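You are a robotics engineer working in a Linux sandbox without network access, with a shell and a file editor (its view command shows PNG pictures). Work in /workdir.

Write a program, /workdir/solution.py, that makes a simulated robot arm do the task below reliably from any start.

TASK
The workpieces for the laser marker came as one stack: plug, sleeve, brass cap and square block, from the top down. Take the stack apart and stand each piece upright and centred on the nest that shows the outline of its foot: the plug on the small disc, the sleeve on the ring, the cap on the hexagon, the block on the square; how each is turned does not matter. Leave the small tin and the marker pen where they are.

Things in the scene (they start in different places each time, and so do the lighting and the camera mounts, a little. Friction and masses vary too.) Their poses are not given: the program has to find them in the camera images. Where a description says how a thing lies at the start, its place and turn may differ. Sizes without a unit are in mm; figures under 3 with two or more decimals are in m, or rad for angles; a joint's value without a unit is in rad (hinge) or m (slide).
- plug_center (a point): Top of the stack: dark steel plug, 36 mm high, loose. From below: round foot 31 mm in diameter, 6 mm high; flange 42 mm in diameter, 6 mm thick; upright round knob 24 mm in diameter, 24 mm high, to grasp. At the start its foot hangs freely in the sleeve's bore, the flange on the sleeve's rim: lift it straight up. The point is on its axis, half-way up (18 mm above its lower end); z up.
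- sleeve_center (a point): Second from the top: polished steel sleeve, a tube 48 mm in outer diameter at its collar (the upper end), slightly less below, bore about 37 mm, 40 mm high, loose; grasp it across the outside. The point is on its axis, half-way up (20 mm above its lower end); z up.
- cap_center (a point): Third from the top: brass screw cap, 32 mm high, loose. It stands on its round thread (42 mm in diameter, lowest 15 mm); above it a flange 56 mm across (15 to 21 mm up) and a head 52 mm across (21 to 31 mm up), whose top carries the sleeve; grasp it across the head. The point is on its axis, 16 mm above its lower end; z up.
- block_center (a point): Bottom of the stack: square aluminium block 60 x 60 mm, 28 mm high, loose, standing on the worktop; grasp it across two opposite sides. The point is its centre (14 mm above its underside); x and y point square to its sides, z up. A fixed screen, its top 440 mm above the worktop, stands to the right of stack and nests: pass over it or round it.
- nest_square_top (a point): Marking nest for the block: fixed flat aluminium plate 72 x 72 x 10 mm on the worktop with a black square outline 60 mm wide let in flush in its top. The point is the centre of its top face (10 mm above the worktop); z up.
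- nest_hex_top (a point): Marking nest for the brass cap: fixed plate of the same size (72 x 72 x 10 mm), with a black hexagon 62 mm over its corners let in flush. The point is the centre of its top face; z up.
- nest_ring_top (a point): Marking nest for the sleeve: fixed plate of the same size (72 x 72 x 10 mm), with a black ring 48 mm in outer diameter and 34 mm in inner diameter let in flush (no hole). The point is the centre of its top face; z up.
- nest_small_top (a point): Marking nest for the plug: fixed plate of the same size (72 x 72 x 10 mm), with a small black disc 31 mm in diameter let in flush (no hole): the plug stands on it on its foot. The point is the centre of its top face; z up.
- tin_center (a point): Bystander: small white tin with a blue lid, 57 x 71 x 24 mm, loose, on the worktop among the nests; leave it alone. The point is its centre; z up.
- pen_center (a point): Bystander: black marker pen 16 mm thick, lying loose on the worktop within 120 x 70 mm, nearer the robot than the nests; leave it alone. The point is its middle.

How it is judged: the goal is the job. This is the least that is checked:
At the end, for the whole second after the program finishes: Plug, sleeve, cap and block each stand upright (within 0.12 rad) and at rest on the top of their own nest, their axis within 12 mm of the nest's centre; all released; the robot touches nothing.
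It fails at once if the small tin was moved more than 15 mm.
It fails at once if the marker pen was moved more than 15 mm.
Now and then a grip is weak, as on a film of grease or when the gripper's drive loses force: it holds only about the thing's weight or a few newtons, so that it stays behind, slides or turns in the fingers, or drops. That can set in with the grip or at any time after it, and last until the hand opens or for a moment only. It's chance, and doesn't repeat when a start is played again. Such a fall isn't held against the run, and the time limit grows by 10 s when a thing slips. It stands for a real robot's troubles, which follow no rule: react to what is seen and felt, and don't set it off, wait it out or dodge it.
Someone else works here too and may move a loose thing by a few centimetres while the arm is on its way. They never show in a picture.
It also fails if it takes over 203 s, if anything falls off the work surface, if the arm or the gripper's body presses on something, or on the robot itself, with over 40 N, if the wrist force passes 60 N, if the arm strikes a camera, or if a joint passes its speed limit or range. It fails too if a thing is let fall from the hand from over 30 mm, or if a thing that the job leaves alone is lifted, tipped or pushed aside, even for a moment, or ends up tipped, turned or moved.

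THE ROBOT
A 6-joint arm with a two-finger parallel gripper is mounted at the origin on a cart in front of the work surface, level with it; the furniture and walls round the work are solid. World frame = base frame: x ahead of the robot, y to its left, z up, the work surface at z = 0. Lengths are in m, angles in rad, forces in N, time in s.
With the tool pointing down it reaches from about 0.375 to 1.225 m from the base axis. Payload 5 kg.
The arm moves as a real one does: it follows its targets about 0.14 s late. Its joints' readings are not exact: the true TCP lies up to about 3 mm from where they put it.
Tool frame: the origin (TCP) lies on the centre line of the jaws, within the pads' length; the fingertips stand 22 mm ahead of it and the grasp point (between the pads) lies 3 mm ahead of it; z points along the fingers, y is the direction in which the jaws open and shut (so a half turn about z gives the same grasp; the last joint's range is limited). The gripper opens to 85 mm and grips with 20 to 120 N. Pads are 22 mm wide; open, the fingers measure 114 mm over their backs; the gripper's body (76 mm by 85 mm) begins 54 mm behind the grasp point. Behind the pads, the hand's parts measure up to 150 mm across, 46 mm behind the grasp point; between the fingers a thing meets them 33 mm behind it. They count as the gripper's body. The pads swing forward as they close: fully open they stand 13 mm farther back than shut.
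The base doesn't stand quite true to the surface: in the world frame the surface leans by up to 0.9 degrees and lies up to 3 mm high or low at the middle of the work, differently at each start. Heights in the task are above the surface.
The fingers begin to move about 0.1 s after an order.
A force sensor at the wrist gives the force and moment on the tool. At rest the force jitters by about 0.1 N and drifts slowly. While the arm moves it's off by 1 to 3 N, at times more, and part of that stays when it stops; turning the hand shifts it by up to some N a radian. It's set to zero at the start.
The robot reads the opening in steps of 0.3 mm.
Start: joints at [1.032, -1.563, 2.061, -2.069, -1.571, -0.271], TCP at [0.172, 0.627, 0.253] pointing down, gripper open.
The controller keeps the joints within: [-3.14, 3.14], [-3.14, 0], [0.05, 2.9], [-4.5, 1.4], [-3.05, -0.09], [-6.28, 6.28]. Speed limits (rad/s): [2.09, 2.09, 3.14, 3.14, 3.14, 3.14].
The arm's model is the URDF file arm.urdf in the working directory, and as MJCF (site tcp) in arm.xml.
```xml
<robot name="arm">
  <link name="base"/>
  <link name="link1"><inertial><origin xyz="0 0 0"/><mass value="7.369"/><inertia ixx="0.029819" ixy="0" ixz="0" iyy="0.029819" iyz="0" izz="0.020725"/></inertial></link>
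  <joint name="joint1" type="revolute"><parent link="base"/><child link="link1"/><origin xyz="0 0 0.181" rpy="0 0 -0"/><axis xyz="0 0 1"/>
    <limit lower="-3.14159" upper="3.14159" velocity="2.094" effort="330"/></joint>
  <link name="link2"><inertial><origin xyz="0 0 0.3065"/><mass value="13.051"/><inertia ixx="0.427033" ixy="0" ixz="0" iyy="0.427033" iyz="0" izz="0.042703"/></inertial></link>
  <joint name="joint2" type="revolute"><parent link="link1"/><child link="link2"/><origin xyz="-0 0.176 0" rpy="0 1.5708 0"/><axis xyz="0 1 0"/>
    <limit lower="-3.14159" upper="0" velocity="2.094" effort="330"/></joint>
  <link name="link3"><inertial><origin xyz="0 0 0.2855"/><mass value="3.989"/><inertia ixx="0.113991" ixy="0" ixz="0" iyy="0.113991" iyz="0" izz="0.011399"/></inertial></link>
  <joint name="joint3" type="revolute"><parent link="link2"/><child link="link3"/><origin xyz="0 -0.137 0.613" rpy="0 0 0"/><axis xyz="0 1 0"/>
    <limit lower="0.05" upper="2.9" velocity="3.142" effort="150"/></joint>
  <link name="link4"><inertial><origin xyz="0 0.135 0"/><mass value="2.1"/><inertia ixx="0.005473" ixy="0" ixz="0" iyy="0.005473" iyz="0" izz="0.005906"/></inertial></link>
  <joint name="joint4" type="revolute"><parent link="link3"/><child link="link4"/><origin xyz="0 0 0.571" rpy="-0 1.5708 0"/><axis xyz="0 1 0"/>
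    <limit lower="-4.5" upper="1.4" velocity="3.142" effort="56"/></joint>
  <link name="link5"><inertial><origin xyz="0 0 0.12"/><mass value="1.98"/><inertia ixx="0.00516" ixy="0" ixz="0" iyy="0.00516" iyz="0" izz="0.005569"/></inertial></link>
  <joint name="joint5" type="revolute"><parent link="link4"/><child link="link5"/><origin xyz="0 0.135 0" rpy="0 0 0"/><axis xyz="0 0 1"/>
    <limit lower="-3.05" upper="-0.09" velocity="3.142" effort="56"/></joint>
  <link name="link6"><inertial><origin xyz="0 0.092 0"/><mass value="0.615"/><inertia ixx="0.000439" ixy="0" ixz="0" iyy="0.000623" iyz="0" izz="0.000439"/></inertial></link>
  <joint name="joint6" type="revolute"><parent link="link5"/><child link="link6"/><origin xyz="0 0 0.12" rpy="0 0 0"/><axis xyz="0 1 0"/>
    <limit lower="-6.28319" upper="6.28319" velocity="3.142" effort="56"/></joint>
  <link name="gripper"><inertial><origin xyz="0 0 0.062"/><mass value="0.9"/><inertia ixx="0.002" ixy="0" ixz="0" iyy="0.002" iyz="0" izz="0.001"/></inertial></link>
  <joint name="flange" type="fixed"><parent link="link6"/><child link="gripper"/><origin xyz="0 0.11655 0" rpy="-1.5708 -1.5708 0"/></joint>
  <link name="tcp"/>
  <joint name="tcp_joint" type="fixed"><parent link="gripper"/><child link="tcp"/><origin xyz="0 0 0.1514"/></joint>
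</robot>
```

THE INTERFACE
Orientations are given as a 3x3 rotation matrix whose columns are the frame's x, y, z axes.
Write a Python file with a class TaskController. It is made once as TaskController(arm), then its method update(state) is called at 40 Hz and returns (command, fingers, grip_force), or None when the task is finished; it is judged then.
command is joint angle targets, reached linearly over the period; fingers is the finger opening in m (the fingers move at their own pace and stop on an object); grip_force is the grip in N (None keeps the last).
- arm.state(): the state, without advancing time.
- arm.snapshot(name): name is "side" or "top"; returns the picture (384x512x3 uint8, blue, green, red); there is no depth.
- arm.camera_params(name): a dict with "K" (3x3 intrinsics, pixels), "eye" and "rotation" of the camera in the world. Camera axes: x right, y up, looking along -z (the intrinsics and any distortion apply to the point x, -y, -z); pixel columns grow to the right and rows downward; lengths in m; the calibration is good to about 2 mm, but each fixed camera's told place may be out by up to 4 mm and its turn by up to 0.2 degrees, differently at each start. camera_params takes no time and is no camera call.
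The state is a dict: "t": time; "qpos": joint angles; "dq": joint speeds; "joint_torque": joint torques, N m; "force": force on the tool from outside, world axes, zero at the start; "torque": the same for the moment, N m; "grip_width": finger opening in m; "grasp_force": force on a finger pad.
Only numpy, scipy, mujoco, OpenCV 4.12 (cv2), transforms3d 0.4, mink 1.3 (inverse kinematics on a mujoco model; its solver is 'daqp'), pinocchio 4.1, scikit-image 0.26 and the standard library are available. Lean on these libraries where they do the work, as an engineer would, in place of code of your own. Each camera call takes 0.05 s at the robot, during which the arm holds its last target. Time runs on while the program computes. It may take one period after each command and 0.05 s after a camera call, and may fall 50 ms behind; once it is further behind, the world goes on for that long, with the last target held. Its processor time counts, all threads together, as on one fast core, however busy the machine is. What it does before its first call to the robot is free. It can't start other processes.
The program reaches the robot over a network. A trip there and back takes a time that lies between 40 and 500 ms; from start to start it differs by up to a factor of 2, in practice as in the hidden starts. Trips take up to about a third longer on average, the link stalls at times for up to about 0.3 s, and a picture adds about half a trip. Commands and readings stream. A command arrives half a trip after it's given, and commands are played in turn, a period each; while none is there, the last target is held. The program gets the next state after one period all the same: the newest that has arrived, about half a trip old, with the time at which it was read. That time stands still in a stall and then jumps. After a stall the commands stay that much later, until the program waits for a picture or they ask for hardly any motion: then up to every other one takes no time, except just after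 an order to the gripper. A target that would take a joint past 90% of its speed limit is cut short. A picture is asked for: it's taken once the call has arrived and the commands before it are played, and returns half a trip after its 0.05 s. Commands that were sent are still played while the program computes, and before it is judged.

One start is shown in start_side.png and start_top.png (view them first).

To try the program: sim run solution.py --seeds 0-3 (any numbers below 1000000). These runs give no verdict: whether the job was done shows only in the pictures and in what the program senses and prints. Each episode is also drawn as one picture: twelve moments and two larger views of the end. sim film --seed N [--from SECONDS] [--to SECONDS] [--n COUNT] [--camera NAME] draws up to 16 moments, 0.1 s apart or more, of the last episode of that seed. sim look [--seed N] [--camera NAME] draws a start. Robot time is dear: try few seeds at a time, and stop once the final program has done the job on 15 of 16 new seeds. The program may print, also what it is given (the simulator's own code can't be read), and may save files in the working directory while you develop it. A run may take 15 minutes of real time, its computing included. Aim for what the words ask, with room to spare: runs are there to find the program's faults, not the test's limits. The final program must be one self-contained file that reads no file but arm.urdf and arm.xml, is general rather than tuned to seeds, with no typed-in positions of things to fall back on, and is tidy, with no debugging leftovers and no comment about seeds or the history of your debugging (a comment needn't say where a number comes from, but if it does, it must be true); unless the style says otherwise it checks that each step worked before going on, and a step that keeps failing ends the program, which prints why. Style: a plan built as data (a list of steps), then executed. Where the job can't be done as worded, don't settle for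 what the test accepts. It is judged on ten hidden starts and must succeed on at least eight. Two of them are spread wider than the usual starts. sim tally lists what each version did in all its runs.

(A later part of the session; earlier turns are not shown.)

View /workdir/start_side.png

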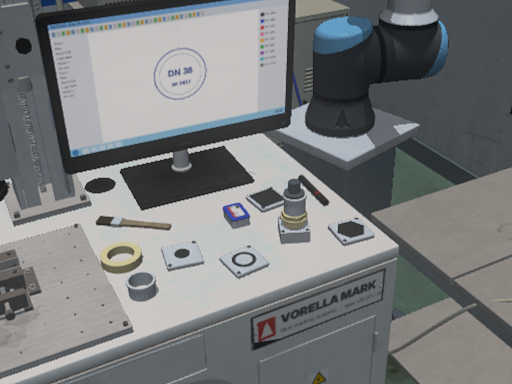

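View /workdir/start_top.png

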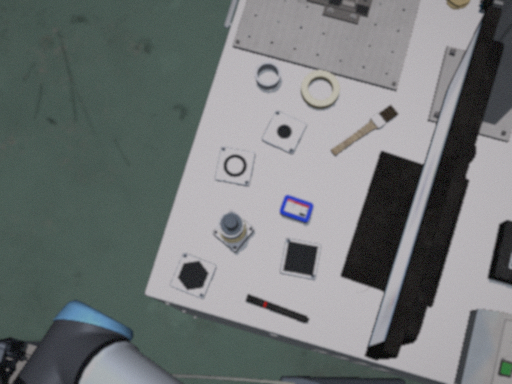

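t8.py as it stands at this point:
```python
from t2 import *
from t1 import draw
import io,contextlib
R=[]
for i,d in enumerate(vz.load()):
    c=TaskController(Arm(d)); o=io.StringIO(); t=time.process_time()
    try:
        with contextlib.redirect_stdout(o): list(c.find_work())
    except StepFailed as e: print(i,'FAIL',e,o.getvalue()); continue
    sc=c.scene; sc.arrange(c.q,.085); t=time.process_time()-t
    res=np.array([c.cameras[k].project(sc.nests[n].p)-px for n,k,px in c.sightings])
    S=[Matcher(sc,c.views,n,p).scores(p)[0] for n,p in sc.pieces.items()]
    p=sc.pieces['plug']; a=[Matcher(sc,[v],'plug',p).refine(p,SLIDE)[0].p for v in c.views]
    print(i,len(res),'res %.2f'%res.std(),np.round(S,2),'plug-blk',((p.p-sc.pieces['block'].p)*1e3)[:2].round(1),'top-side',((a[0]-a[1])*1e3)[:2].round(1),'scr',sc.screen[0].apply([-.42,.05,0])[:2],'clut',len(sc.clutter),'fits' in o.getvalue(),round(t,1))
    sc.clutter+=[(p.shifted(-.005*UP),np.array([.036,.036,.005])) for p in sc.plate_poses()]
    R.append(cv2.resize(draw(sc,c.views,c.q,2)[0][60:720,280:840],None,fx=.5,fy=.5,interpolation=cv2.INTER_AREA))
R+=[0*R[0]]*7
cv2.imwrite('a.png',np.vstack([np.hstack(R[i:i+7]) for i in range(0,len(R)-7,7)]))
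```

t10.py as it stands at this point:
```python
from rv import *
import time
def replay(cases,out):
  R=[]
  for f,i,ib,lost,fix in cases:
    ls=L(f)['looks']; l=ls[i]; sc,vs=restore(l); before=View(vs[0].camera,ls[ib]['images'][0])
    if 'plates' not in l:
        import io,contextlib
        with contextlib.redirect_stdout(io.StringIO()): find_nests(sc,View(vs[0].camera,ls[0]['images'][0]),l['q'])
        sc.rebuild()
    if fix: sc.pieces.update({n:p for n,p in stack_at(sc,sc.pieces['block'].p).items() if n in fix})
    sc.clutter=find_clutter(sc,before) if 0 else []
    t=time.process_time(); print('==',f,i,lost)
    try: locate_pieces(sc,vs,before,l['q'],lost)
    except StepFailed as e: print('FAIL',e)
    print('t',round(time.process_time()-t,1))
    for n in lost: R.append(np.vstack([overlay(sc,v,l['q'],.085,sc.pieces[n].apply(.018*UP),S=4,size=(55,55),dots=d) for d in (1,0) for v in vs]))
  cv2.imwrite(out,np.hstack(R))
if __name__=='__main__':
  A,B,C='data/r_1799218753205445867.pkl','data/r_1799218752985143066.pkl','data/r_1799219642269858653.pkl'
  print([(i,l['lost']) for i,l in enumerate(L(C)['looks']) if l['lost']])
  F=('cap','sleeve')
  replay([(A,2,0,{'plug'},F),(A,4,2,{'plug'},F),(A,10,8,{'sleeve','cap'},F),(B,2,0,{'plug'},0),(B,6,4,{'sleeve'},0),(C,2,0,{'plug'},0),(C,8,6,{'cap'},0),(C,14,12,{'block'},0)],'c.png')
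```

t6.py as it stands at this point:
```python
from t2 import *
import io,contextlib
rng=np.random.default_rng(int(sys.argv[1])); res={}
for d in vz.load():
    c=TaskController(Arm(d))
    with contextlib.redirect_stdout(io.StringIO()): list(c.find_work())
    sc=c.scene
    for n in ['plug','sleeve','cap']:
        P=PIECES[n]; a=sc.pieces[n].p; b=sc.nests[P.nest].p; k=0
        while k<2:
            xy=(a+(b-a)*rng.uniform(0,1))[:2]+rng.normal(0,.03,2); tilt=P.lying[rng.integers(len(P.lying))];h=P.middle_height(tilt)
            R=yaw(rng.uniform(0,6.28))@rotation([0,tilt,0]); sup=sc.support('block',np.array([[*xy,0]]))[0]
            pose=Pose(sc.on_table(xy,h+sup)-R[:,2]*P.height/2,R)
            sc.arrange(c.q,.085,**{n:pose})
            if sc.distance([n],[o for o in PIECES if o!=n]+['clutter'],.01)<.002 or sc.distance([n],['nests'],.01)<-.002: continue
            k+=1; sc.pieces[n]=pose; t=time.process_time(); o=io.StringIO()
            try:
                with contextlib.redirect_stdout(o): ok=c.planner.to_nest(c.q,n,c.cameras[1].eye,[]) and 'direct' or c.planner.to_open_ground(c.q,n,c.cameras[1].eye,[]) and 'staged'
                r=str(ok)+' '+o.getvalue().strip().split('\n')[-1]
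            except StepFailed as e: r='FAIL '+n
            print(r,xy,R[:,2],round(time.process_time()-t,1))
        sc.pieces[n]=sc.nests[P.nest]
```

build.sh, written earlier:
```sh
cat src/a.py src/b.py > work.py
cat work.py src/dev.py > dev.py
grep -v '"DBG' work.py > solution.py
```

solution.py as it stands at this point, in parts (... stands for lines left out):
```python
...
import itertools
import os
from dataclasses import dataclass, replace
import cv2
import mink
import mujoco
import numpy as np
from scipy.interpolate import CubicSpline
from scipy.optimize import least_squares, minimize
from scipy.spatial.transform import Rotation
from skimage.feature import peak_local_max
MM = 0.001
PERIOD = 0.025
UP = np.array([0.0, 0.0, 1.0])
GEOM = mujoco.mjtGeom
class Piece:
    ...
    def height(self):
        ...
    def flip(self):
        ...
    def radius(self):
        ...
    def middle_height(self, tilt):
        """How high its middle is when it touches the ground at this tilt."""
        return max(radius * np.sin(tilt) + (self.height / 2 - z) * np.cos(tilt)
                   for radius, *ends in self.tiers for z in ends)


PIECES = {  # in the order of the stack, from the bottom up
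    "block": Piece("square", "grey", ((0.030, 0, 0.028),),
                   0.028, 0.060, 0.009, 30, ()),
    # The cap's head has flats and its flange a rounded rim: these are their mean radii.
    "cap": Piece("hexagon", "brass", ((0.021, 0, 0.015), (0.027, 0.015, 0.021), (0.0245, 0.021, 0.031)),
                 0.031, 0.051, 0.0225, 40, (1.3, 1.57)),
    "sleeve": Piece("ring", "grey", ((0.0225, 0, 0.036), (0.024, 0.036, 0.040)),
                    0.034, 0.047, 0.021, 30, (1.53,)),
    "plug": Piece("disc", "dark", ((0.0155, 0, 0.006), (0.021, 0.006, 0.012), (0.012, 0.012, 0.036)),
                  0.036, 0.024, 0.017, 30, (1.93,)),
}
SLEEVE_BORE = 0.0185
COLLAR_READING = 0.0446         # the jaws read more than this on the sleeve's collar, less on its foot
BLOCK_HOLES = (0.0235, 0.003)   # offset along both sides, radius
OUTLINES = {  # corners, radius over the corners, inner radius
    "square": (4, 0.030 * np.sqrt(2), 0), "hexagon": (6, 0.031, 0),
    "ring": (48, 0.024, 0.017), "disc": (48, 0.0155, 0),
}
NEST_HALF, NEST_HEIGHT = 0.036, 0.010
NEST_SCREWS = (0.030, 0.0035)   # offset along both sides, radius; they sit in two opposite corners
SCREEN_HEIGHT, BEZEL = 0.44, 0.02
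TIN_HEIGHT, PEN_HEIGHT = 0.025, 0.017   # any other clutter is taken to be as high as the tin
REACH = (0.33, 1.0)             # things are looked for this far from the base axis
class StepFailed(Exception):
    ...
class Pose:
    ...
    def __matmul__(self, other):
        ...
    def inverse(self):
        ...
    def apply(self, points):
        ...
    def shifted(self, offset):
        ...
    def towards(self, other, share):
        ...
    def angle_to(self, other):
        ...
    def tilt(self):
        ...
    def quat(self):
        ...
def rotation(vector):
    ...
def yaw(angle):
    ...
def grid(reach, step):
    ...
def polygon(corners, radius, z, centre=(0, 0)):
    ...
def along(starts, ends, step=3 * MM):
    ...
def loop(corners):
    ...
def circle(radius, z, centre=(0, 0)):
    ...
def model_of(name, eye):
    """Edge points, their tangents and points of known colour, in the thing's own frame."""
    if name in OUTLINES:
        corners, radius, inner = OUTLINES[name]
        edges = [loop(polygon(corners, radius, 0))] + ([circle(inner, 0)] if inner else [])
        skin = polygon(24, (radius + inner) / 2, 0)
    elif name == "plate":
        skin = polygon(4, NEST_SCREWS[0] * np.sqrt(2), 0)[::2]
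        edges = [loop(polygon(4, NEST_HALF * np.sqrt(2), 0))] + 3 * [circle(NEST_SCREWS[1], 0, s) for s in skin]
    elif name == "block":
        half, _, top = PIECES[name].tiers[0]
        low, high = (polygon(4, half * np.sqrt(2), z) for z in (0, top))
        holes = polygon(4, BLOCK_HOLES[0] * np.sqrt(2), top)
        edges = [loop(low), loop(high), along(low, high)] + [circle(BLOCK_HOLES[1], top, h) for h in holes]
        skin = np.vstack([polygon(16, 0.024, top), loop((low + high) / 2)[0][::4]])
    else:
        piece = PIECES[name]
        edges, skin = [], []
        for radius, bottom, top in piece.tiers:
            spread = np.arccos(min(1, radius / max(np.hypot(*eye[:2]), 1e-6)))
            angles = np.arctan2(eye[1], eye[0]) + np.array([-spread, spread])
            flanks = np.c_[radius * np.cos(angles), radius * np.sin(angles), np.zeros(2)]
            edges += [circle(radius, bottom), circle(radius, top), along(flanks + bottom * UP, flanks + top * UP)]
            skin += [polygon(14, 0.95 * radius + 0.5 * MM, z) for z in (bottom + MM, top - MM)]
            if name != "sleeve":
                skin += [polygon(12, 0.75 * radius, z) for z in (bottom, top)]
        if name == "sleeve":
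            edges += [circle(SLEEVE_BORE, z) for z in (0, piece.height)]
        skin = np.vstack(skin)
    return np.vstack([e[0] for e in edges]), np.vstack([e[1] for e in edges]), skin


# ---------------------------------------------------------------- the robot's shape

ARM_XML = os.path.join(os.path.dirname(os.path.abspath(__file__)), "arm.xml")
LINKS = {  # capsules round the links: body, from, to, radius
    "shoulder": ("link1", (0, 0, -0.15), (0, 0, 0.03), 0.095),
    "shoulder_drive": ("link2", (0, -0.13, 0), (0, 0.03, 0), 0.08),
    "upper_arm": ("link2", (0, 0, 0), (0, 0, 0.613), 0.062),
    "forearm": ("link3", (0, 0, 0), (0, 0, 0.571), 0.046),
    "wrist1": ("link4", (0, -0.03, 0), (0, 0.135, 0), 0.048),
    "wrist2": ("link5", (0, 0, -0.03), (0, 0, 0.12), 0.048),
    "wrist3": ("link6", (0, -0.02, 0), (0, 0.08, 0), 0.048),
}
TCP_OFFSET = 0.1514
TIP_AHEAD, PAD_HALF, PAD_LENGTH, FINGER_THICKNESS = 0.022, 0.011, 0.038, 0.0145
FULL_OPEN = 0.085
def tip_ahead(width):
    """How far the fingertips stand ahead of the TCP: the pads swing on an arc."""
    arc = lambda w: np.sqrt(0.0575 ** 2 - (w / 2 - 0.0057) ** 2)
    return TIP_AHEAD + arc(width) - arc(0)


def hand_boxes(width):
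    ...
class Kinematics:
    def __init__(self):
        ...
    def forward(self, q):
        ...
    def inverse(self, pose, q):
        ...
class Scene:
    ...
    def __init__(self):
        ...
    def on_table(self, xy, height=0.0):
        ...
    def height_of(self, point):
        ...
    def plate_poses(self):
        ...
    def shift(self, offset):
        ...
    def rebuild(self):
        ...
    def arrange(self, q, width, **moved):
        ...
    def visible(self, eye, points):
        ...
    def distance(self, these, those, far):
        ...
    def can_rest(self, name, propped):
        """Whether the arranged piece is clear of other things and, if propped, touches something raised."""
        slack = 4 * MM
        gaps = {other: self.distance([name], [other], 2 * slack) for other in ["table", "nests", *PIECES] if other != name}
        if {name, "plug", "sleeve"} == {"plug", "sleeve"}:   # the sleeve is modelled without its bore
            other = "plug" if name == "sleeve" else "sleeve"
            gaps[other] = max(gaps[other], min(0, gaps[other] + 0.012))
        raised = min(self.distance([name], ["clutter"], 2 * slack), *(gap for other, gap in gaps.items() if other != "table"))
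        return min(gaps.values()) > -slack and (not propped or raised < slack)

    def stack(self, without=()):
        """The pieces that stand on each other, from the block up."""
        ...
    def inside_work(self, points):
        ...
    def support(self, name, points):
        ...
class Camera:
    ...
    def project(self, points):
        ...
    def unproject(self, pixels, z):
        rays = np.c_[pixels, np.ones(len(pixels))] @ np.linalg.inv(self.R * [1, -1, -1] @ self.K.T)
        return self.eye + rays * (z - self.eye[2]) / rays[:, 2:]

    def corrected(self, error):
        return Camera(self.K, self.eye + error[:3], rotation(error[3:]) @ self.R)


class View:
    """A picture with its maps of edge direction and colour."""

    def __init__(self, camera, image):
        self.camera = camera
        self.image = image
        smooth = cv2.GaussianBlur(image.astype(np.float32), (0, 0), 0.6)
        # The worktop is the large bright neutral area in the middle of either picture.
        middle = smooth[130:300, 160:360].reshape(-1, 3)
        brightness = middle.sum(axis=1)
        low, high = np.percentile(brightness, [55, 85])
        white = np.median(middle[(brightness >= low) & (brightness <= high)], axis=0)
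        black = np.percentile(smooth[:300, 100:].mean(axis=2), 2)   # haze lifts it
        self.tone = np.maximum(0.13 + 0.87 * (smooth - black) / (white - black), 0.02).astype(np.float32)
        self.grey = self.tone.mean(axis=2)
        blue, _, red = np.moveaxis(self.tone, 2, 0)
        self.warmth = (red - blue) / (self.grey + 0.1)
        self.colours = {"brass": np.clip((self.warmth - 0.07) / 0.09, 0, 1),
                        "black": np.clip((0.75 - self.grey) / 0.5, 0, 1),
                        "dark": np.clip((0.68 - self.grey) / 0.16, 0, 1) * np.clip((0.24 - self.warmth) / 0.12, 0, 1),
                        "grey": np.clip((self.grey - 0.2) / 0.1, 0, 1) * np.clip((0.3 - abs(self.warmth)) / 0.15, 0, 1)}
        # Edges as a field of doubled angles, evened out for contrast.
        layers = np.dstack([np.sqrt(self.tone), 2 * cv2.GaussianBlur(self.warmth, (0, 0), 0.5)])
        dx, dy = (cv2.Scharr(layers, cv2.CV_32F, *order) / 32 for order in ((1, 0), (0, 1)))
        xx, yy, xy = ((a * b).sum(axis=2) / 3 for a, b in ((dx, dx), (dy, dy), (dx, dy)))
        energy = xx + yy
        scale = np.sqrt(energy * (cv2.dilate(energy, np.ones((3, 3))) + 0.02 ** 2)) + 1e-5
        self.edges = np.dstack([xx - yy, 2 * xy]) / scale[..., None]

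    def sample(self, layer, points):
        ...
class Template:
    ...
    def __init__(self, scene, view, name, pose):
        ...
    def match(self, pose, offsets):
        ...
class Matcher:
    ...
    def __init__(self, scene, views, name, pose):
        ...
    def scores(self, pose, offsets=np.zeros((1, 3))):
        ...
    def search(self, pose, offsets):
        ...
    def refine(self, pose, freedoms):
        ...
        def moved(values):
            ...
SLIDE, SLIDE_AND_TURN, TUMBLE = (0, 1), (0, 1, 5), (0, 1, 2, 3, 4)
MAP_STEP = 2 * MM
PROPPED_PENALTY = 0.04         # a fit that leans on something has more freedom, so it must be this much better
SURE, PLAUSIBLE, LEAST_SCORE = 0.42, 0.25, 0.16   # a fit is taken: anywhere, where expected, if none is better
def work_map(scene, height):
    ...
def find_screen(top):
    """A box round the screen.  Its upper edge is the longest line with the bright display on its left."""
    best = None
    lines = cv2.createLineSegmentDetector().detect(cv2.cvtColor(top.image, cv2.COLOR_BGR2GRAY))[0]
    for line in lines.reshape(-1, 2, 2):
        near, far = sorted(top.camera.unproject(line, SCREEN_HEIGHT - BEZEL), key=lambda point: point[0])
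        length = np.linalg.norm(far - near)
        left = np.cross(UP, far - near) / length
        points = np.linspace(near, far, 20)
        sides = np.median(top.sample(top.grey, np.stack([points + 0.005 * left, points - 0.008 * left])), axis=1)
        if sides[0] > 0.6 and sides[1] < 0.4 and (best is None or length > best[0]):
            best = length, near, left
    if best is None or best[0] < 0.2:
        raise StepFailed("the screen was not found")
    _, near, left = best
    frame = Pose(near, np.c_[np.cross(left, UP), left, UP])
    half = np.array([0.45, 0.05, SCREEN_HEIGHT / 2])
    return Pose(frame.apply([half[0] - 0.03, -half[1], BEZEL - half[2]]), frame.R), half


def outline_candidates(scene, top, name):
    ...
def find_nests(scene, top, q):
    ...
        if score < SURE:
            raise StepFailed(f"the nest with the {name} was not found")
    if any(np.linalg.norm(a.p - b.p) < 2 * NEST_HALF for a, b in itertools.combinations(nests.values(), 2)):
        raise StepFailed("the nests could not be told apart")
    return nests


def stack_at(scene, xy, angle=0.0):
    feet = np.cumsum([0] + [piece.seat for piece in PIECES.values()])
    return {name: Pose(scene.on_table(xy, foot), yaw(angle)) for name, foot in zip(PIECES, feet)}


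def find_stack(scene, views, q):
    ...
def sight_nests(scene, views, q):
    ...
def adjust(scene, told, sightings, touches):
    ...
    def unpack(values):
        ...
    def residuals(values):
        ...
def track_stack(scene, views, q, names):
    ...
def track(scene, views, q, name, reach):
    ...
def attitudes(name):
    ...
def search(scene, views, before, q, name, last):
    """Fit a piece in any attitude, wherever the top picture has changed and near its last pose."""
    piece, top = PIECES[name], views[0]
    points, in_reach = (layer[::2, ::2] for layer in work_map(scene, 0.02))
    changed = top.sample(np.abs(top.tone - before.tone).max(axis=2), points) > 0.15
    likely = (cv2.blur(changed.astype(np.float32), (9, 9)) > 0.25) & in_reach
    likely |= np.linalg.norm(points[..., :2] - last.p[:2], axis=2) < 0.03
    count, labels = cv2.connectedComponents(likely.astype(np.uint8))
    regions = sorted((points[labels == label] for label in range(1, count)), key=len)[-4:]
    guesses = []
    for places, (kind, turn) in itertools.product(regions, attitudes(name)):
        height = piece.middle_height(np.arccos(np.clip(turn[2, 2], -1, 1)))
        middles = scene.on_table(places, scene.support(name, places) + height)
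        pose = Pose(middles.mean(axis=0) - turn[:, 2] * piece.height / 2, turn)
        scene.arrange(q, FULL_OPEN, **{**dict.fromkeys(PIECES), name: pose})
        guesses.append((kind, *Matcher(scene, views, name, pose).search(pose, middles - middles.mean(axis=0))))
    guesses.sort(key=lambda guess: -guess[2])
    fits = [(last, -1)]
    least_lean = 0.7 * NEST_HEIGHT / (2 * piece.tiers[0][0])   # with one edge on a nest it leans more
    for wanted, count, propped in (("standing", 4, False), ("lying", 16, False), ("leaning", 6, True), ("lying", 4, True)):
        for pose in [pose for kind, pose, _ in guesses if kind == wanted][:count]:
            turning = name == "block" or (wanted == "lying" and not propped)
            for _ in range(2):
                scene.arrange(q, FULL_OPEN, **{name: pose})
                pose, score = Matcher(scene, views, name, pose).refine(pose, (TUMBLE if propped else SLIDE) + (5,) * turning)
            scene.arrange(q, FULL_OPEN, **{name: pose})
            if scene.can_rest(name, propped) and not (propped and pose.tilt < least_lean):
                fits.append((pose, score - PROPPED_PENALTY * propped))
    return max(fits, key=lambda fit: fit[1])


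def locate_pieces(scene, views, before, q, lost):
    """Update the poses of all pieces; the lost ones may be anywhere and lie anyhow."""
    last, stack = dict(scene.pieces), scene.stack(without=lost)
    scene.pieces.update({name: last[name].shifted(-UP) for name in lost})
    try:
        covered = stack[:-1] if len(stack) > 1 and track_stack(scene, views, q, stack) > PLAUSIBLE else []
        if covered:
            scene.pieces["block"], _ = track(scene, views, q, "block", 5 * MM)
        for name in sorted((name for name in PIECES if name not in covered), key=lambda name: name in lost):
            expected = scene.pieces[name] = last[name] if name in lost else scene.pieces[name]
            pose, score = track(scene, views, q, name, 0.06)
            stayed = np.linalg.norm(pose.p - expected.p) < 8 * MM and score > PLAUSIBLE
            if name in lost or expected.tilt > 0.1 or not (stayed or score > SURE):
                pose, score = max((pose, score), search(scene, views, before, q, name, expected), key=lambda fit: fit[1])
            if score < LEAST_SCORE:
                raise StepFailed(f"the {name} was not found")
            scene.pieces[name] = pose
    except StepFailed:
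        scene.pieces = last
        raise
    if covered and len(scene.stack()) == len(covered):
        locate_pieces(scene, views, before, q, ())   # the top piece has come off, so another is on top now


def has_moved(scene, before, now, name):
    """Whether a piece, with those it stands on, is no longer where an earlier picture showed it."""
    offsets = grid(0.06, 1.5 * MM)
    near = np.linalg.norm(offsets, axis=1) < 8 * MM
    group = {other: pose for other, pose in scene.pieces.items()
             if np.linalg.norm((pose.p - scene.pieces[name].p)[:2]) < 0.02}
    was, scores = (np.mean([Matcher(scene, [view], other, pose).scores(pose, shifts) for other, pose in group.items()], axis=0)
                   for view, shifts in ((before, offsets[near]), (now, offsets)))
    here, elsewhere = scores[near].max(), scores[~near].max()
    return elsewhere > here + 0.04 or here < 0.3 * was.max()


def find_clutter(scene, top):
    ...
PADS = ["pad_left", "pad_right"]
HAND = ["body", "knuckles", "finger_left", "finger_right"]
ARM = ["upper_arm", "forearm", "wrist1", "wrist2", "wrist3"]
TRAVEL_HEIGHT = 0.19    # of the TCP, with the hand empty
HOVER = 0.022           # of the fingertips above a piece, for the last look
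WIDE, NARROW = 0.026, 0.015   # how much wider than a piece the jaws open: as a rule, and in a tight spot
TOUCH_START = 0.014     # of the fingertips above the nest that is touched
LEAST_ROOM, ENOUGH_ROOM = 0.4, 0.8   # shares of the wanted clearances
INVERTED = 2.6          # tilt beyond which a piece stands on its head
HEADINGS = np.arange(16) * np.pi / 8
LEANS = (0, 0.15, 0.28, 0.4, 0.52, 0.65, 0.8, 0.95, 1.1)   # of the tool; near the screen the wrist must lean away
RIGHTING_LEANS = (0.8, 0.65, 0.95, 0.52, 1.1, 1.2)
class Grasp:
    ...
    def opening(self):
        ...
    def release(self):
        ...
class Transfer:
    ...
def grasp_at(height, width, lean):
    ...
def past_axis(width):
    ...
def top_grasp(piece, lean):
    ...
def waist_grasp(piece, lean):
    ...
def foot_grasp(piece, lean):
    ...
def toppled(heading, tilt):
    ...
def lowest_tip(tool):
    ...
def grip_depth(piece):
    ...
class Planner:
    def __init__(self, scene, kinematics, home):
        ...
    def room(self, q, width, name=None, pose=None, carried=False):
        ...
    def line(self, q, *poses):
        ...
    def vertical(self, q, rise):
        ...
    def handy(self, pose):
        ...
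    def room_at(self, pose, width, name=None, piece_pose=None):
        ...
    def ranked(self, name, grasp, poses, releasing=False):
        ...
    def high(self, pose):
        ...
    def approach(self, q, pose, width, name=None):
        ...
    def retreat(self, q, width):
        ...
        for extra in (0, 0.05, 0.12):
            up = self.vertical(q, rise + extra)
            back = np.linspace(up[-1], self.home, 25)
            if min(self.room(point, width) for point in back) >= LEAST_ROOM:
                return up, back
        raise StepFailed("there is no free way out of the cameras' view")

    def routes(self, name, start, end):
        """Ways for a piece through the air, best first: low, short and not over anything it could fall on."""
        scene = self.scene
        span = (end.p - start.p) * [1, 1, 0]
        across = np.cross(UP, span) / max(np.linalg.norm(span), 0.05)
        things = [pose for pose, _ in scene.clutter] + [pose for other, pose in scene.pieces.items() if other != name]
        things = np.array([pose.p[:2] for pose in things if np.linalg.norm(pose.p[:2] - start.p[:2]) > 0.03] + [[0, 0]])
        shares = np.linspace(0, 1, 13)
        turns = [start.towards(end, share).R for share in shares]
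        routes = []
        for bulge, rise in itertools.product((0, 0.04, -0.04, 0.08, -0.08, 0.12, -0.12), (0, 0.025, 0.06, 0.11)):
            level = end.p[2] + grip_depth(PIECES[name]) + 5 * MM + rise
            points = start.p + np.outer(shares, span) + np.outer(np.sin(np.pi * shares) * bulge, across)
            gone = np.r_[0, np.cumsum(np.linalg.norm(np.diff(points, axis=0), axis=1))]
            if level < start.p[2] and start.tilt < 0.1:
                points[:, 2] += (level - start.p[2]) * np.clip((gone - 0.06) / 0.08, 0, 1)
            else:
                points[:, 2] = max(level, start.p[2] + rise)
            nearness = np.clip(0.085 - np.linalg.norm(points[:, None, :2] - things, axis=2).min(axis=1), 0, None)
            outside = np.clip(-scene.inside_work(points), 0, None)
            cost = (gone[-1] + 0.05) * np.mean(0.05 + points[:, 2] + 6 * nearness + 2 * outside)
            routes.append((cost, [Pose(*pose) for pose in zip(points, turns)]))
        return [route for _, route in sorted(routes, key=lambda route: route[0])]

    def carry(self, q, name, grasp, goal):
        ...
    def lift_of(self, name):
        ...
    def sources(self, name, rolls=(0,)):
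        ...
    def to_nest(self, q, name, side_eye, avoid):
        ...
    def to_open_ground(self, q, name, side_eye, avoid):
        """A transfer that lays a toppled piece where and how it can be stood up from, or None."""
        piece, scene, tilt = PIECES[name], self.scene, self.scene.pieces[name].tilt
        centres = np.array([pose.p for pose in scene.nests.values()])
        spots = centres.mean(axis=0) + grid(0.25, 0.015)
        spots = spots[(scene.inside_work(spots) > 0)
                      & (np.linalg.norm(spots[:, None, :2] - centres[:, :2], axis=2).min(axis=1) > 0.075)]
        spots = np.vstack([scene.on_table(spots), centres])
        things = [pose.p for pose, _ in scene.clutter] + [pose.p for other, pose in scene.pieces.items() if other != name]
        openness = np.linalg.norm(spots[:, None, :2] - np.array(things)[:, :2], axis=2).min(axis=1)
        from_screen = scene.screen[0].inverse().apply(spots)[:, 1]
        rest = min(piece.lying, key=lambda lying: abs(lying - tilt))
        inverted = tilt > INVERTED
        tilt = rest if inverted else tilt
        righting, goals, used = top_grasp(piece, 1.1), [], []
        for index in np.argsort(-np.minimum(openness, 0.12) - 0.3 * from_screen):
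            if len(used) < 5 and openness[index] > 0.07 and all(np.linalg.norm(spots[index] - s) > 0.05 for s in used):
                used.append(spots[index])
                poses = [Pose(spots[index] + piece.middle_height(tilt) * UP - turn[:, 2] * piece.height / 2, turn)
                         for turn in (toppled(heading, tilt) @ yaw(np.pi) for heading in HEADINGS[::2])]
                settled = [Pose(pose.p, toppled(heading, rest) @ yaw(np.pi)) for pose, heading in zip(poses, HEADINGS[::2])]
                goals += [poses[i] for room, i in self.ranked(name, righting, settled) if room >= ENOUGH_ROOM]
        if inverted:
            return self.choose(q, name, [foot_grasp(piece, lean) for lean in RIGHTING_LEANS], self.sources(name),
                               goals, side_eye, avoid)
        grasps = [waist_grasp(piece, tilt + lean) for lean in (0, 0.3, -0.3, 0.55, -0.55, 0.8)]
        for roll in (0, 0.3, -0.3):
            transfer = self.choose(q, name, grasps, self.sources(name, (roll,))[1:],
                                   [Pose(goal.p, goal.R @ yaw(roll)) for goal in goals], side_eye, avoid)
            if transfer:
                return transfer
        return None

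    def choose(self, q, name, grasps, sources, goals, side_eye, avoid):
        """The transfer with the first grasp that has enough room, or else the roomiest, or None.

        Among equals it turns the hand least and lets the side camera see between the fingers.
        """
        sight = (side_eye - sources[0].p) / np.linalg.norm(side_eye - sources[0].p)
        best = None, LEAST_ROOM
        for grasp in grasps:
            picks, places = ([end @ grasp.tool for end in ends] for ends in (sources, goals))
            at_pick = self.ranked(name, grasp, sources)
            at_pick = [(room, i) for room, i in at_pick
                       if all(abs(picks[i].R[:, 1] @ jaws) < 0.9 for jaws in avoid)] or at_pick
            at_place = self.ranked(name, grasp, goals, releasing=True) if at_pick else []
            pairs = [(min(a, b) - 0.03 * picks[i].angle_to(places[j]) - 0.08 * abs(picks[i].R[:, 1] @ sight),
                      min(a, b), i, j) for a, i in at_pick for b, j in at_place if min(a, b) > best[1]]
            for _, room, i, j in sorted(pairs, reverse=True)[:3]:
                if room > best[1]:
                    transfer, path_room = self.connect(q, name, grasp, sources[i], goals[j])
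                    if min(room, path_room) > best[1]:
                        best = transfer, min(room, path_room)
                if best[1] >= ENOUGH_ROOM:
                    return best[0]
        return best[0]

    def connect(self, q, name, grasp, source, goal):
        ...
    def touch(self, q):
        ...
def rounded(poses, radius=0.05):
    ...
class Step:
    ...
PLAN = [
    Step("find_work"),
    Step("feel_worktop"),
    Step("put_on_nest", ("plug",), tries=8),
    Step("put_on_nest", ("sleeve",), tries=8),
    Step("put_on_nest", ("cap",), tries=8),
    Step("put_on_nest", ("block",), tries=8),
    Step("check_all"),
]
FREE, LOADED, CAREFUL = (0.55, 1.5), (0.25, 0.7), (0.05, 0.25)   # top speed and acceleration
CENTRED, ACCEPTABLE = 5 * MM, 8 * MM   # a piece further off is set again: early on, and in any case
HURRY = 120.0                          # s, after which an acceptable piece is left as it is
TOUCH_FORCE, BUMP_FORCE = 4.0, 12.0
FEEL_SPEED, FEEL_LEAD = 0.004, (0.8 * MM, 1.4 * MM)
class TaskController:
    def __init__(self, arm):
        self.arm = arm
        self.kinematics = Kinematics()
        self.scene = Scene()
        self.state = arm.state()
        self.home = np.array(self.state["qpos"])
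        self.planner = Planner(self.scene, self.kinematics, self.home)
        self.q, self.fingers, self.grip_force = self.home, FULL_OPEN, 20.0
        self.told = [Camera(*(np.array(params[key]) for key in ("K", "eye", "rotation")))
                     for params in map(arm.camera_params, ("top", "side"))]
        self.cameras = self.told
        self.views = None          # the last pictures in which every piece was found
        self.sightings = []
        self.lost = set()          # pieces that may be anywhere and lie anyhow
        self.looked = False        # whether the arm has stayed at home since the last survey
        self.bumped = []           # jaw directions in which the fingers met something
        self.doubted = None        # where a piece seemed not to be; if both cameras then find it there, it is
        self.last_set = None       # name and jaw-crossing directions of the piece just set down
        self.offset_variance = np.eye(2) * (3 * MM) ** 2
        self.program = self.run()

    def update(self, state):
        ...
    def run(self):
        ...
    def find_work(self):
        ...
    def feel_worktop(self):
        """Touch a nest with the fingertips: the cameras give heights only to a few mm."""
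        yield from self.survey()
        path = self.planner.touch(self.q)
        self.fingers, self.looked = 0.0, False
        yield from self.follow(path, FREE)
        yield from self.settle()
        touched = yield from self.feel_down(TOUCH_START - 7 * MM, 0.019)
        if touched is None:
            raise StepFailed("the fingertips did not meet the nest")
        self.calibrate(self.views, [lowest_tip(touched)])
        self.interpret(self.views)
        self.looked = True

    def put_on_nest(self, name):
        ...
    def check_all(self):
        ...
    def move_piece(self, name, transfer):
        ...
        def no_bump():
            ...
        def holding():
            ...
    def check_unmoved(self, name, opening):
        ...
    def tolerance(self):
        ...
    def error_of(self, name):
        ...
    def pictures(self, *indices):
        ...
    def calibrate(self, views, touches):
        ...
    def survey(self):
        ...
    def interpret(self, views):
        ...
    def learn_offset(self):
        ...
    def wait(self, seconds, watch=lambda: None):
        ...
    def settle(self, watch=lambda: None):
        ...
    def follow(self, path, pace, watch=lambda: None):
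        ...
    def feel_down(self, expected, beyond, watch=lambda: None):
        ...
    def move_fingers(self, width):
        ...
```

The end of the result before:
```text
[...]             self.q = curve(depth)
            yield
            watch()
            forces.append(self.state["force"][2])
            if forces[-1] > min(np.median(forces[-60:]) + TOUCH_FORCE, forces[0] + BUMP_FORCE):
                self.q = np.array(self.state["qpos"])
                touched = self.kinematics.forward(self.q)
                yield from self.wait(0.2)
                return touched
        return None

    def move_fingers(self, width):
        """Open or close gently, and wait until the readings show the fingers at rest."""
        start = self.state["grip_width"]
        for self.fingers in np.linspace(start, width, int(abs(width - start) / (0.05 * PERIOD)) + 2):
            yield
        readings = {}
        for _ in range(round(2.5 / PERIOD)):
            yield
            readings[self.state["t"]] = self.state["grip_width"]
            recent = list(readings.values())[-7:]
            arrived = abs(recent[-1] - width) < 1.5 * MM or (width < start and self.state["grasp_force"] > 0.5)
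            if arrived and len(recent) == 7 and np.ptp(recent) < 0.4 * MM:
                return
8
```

```bash
cd /workdir; python - <<'E'
def rep(s,a,b):
    assert s.count(a)==1,(a,s.count(a)); return s.replace(a,b)
s=open('src/a.py').read()
s=rep(s,'import os\n','')
s=rep(s,'ARM_XML = os.path.join(os.path.dirname(os.path.abspath(__file__)), "arm.xml")','ARM_XML = "arm.xml"')
a=s.index('    "block": Piece('); b=s.index('}\nSLEEVE_BORE')
s=s[:a]+'''    "block": Piece("square", "grey", tiers=((0.030, 0, 0.028),),
                   seat=0.028, grip_width=0.060, grip_floor=0.009, grip_force=30, lying=()),
    # The cap is not quite round: the radii of its flange and head are those that fit its pictures.
    "cap": Piece("hexagon", "brass", tiers=((0.021, 0, 0.015), (0.027, 0.015, 0.021), (0.0245, 0.021, 0.031)),
                 seat=0.031, grip_width=0.051, grip_floor=0.0225, grip_force=40, lying=(1.3, 1.57)),
    "sleeve": Piece("ring", "grey", tiers=((0.0225, 0, 0.036), (0.024, 0.036, 0.040)),
                    seat=0.034, grip_width=0.047, grip_floor=0.021, grip_force=30, lying=(1.53,)),
    "plug": Piece("disc", "dark", tiers=((0.0155, 0, 0.006), (0.021, 0.006, 0.012), (0.012, 0.012, 0.036)),
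                  seat=0.036, grip_width=0.024, grip_floor=0.017, grip_force=30, lying=(1.93,)),
'''+s[b:]
s=rep(s,'''    arc = lambda w: np.sqrt(0.0575 ** 2 - (w / 2 - 0.0057) ** 2)
    return TIP_AHEAD + arc(width) - arc(0)
''','''    here, shut = np.sqrt(0.0575 ** 2 - (np.array([width, 0]) / 2 - 0.0057) ** 2)
    return TIP_AHEAD + here - shut
''')
a=s.index('        gaps = {other: self.distance'); b=s.index('        return min(gaps.values())')
s=s[:a]+'''        gaps = {other: self.distance([name], [other], 2 * slack)
                for other in ["nests", "clutter", *PIECES] if other != name}
        if name in ("plug", "sleeve"):   # the sleeve is modelled without its bore, so these two may overlap
            other = "plug" if name == "sleeve" else "sleeve"
            gaps[other] = max(gaps[other], min(0, gaps[other] + 0.012))
        raised = min(gaps.values())
        del gaps["clutter"]              # its boxes are too rough to rule a pose out
        gaps["table"] = self.distance([name], ["table"], slack)
'''+s[b:]
s=rep(s,'''        self.colours = {"brass": np.clip((self.warmth - 0.07) / 0.09, 0, 1),
                        "black": np.clip((0.75 - self.grey) / 0.5, 0, 1),
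                        "dark": np.clip((0.68 - self.grey) / 0.16, 0, 1) * np.clip((0.24 - self.warmth) / 0.12, 0, 1),
                        "grey": np.clip((self.grey - 0.2) / 0.1, 0, 1) * np.clip((0.3 - abs(self.warmth)) / 0.15, 0, 1)}
''','''        self.colours = {"brass": ramp(self.warmth, 0.07, 0.16),
                        "black": ramp(self.grey, 0.75, 0.25),
                        "dark": ramp(self.grey, 0.68, 0.52) * ramp(self.warmth, 0.24, 0.12),
                        "grey": ramp(self.grey, 0.2, 0.3) * ramp(abs(self.warmth), 0.3, 0.15)}
''')
s=rep(s,'class View:','''def ramp(values, zero_at, one_at):
    return np.clip((values - zero_at) / (one_at - zero_at), 0, 1)


class View:''')
a=s.index('    best = None\n    lines = cv2.createLine'); b=s.index('    half = np.array([0.45')
s=s[:a]+'''    segments = []
    lines = cv2.createLineSegmentDetector().detect(cv2.cvtColor(top.image, cv2.COLOR_BGR2GRAY))[0]
    for line in lines.reshape(-1, 2, 2):
        near, far = sorted(top.camera.unproject(line, SCREEN_HEIGHT - BEZEL), key=lambda point: point[0])
        length = np.linalg.norm(far - near)
        left = np.cross(UP, far - near) / length
        points = np.linspace(near, far, 20)
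        sides = np.median(top.sample(top.grey, np.stack([points + 0.005 * left, points - 0.008 * left])), axis=1)
        if sides[0] > 0.6 and sides[1] < 0.4:
            segments.append((near, length, left))
    edges = []   # the detector may break a line into several segments
    for start, length, left in segments:
        parts = [part for part in segments if abs((part[0] - start) @ left) < 5 * MM and part[2] @ left > 0.99]
        if length > 0.08:
            edges.append((sum(part[1] for part in parts), min((part[0] for part in parts), key=lambda p: p[0]), left))
    length, near, left = max(edges, key=lambda edge: edge[0], default=(0, None, None))
    if length < 0.25:
        raise StepFailed("the screen was not found")
    frame = Pose(near, np.c_[np.cross(left, UP), left, UP])
'''+s[b:]
s=rep(s,'def stack_at(scene, xy, angle=0.0):','def stack_at(scene, xy):'); s=rep(s,'foot), yaw(angle)) for name, foot','foot), np.eye(3)) for name, foot')
s=rep(s,'''    for wanted, count, propped in (("standing", 4, False), ("lying", 16, False), ("leaning", 6, True), ("lying", 4, True)):
        for pose in [pose for kind, pose, _ in guesses if kind == wanted][:count]:
            turning = name == "block" or (wanted == "lying" and not propped)
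''','''    for wanted, count, propped in (("standing", 4, False), ("lying", 16, False),
                                   ("leaning", 6, True), ("lying", 4, True)):
        turning = name == "block" or (wanted == "lying" and not propped)
        freedoms = (TUMBLE if propped else SLIDE) + (5,) * turning
        for pose in [pose for kind, pose, _ in guesses if kind == wanted][:count]:
''')
s=rep(s,'refine(pose, (TUMBLE if propped else SLIDE) + (5,) * turning)','refine(pose, freedoms)')
s=rep(s,'''                pose, score = max((pose, score), search(scene, views, before, q, name, expected), key=lambda fit: fit[1])
''','''                anywhere = search(scene, views, before, q, name, expected)
                pose, score = max((pose, score), anywhere, key=lambda fit: fit[1])
''')
s=rep(s,'''    was, scores = (np.mean([Matcher(scene, [view], other, pose).scores(pose, shifts) for other, pose in group.items()], axis=0)
''','''    was, scores = (np.mean([Matcher(scene, [view], other, pose).scores(pose, shifts)
                            for other, pose in group.items()], axis=0)
''')
s=rep(s,"last[name].shifted(-UP) for name in lost})","last[name].shifted(-UP) for name in lost})   # out of sight until their turn")
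open('src/a.py','w').write(s)
s=open('src/b.py').read()
s=rep(s,'''        things = [pose.p for pose, _ in scene.clutter] + [pose.p for other, pose in scene.pieces.items() if other != name]
        openness = np.linalg.norm(spots[:, None, :2] - np.array(things)[:, :2], axis=2).min(axis=1)
''','''        openness = np.linalg.norm(spots[:, None, :2] - self.things(name), axis=2).min(axis=1)
''')
s=rep(s,'''        things = [pose for pose, _ in scene.clutter] + [pose for other, pose in scene.pieces.items() if other != name]
        things = np.array([pose.p[:2] for pose in things if np.linalg.norm(pose.p[:2] - start.p[:2]) > 0.03] + [[0, 0]])
''','''        things = self.things(name)
        things = things[np.linalg.norm(things - start.p[:2], axis=1) > 0.03]
''')
s=rep(s,'''    def routes(self''','''    def things(self, but):
        """Where the robot's base, the clutter and all pieces but one stand."""
        return np.array([np.zeros(2)] + [pose.p[:2] for pose, _ in self.scene.clutter]
                        + [pose.p[:2] for name, pose in self.scene.pieces.items() if name != but])

    def routes(self''')
s=rep(s,'''                settled = [Pose(pose.p, toppled(heading, rest) @ yaw(np.pi)) for pose, heading in zip(poses, HEADINGS[::2])]
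''','''                settled = [Pose(pose.p, toppled(heading, rest) @ yaw(np.pi))
                           for pose, heading in zip(poses, HEADINGS[::2])]
''')
s=rep(s,"        self.interpret(self.views)\n        self.looked = True\n","        self.interpret(self.views)\n")
s=rep(s,"# whether the arm has stayed at home since the last survey","# whether the scene is up to date without a new survey")
open('src/b.py','w').write(s)
E
sh build.sh; awk 'length>120' solution.py; grep -c DBG solution.py; export OMP_NUM_THREADS=1; python t8.py > o1 & python t10.py | grep -v fits > o2 &  python t6.py 0 > o3; wait; awk '{print $(NF-6),$(NF-5),$(NF-4),$(NF-1)}' o1 | tr '\n' ';'; grep -c False o1; grep -A0 'seen\|FAIL' o2; cut -d' ' -f1 o3 | sort | uniq -c
```

```text
0
scr [0.2623 0.0646] False;scr [0.2534 0.0592] False;scr [0.2602 0.0585] False;scr [0.258 0.0597] False;scr [0.2588 0.0627] False;scr [0.2577 0.0581] False;scr [0.2537 0.0615] False;scr [0.2628 0.0658] False;scr [0.2555 0.0622] False;scr [0.2581 0.0625] False;scr [0.2524 0.0588] False;scr [0.2587 0.0663] False;scr [0.2615 0.0642] False;scr [0.2542 0.0595] False;[0.2545 0.064 ] False;scr [0.2597 0.0692] False;scr [0.2535 0.0636] False;scr [0.2535 0.0597] False;scr [0.2559 0.0662] False;scr [0.2619 0.0639] False;scr [0.2566 0.0605] False;scr [0.257 0.0594] False;scr [0.2578 0.0605] False;[0.2624 0.068 ] False;scr [0.255 0.0557] False;[0.2549 0.069 ] False;scr [0.257 0.0633] False;scr [0.2554 0.0654] False;scr [0.2588 0.0561] False;scr [0.2533 0.0641] False;scr [0.2544 0.0628] False;scr [0.2642 0.0598] False;scr [0.253 0.0663] False;33
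DBG seen sleeve [509.  227.   61.1] 0.0 0.59
DBG seen plug [511.8 290.3  26.7] 1.93 0.25
--
DBG seen sleeve [509.1 227.   61.1] 0.0 0.59
DBG seen plug [508.8 310.6  26.9] 1.93 0.28
--
DBG seen block [508.2 228.8   2.1] 0.0 0.43
DBG seen plug [402.8 244.3  13.3] 0.0 0.5
DBG seen cap [464.6 281.9  25. ] 1.3 0.41
DBG seen sleeve [585.9 110.9   0.4] 0.0 0.47
--
DBG seen sleeve [559.9  84.6  58.6] 0.0 0.54
DBG seen plug [540.8 161.2  23.1] 1.93 0.4
--
DBG seen cap [557.6  85.5  27.6] 0.0 0.59
DBG seen plug [605.9 324.3   8.7] 0.0 0.45
DBG seen sleeve [564.8 210.1  21.5] 1.53 0.36
--
DBG seen sleeve [491.7 232.3  61.6] 0.0 0.52
DBG seen plug [494.6 232.9  95.6] 0.0 0.5
--
DBG seen block [493.8 232.8   2.6] 0.0 0.46
DBG seen sleeve [483.5 372.1  12. ] 0.0 0.5
DBG seen plug [678.6 175.8  13.8] 0.0 0.58
DBG seen cap [585.  185.4  25.2] 1.3 0.42
--
DBG seen cap [607.3 331.4  12.8] 0.0 0.65
DBG seen sleeve [483.5 372.2  12. ] 0.0 0.51
DBG seen plug [678.6 176.   13.8] 0.0 0.58
DBG seen block [436.7 265.    8.3] 0.24 0.43
     38 None
     88 direct
     72 staged
```

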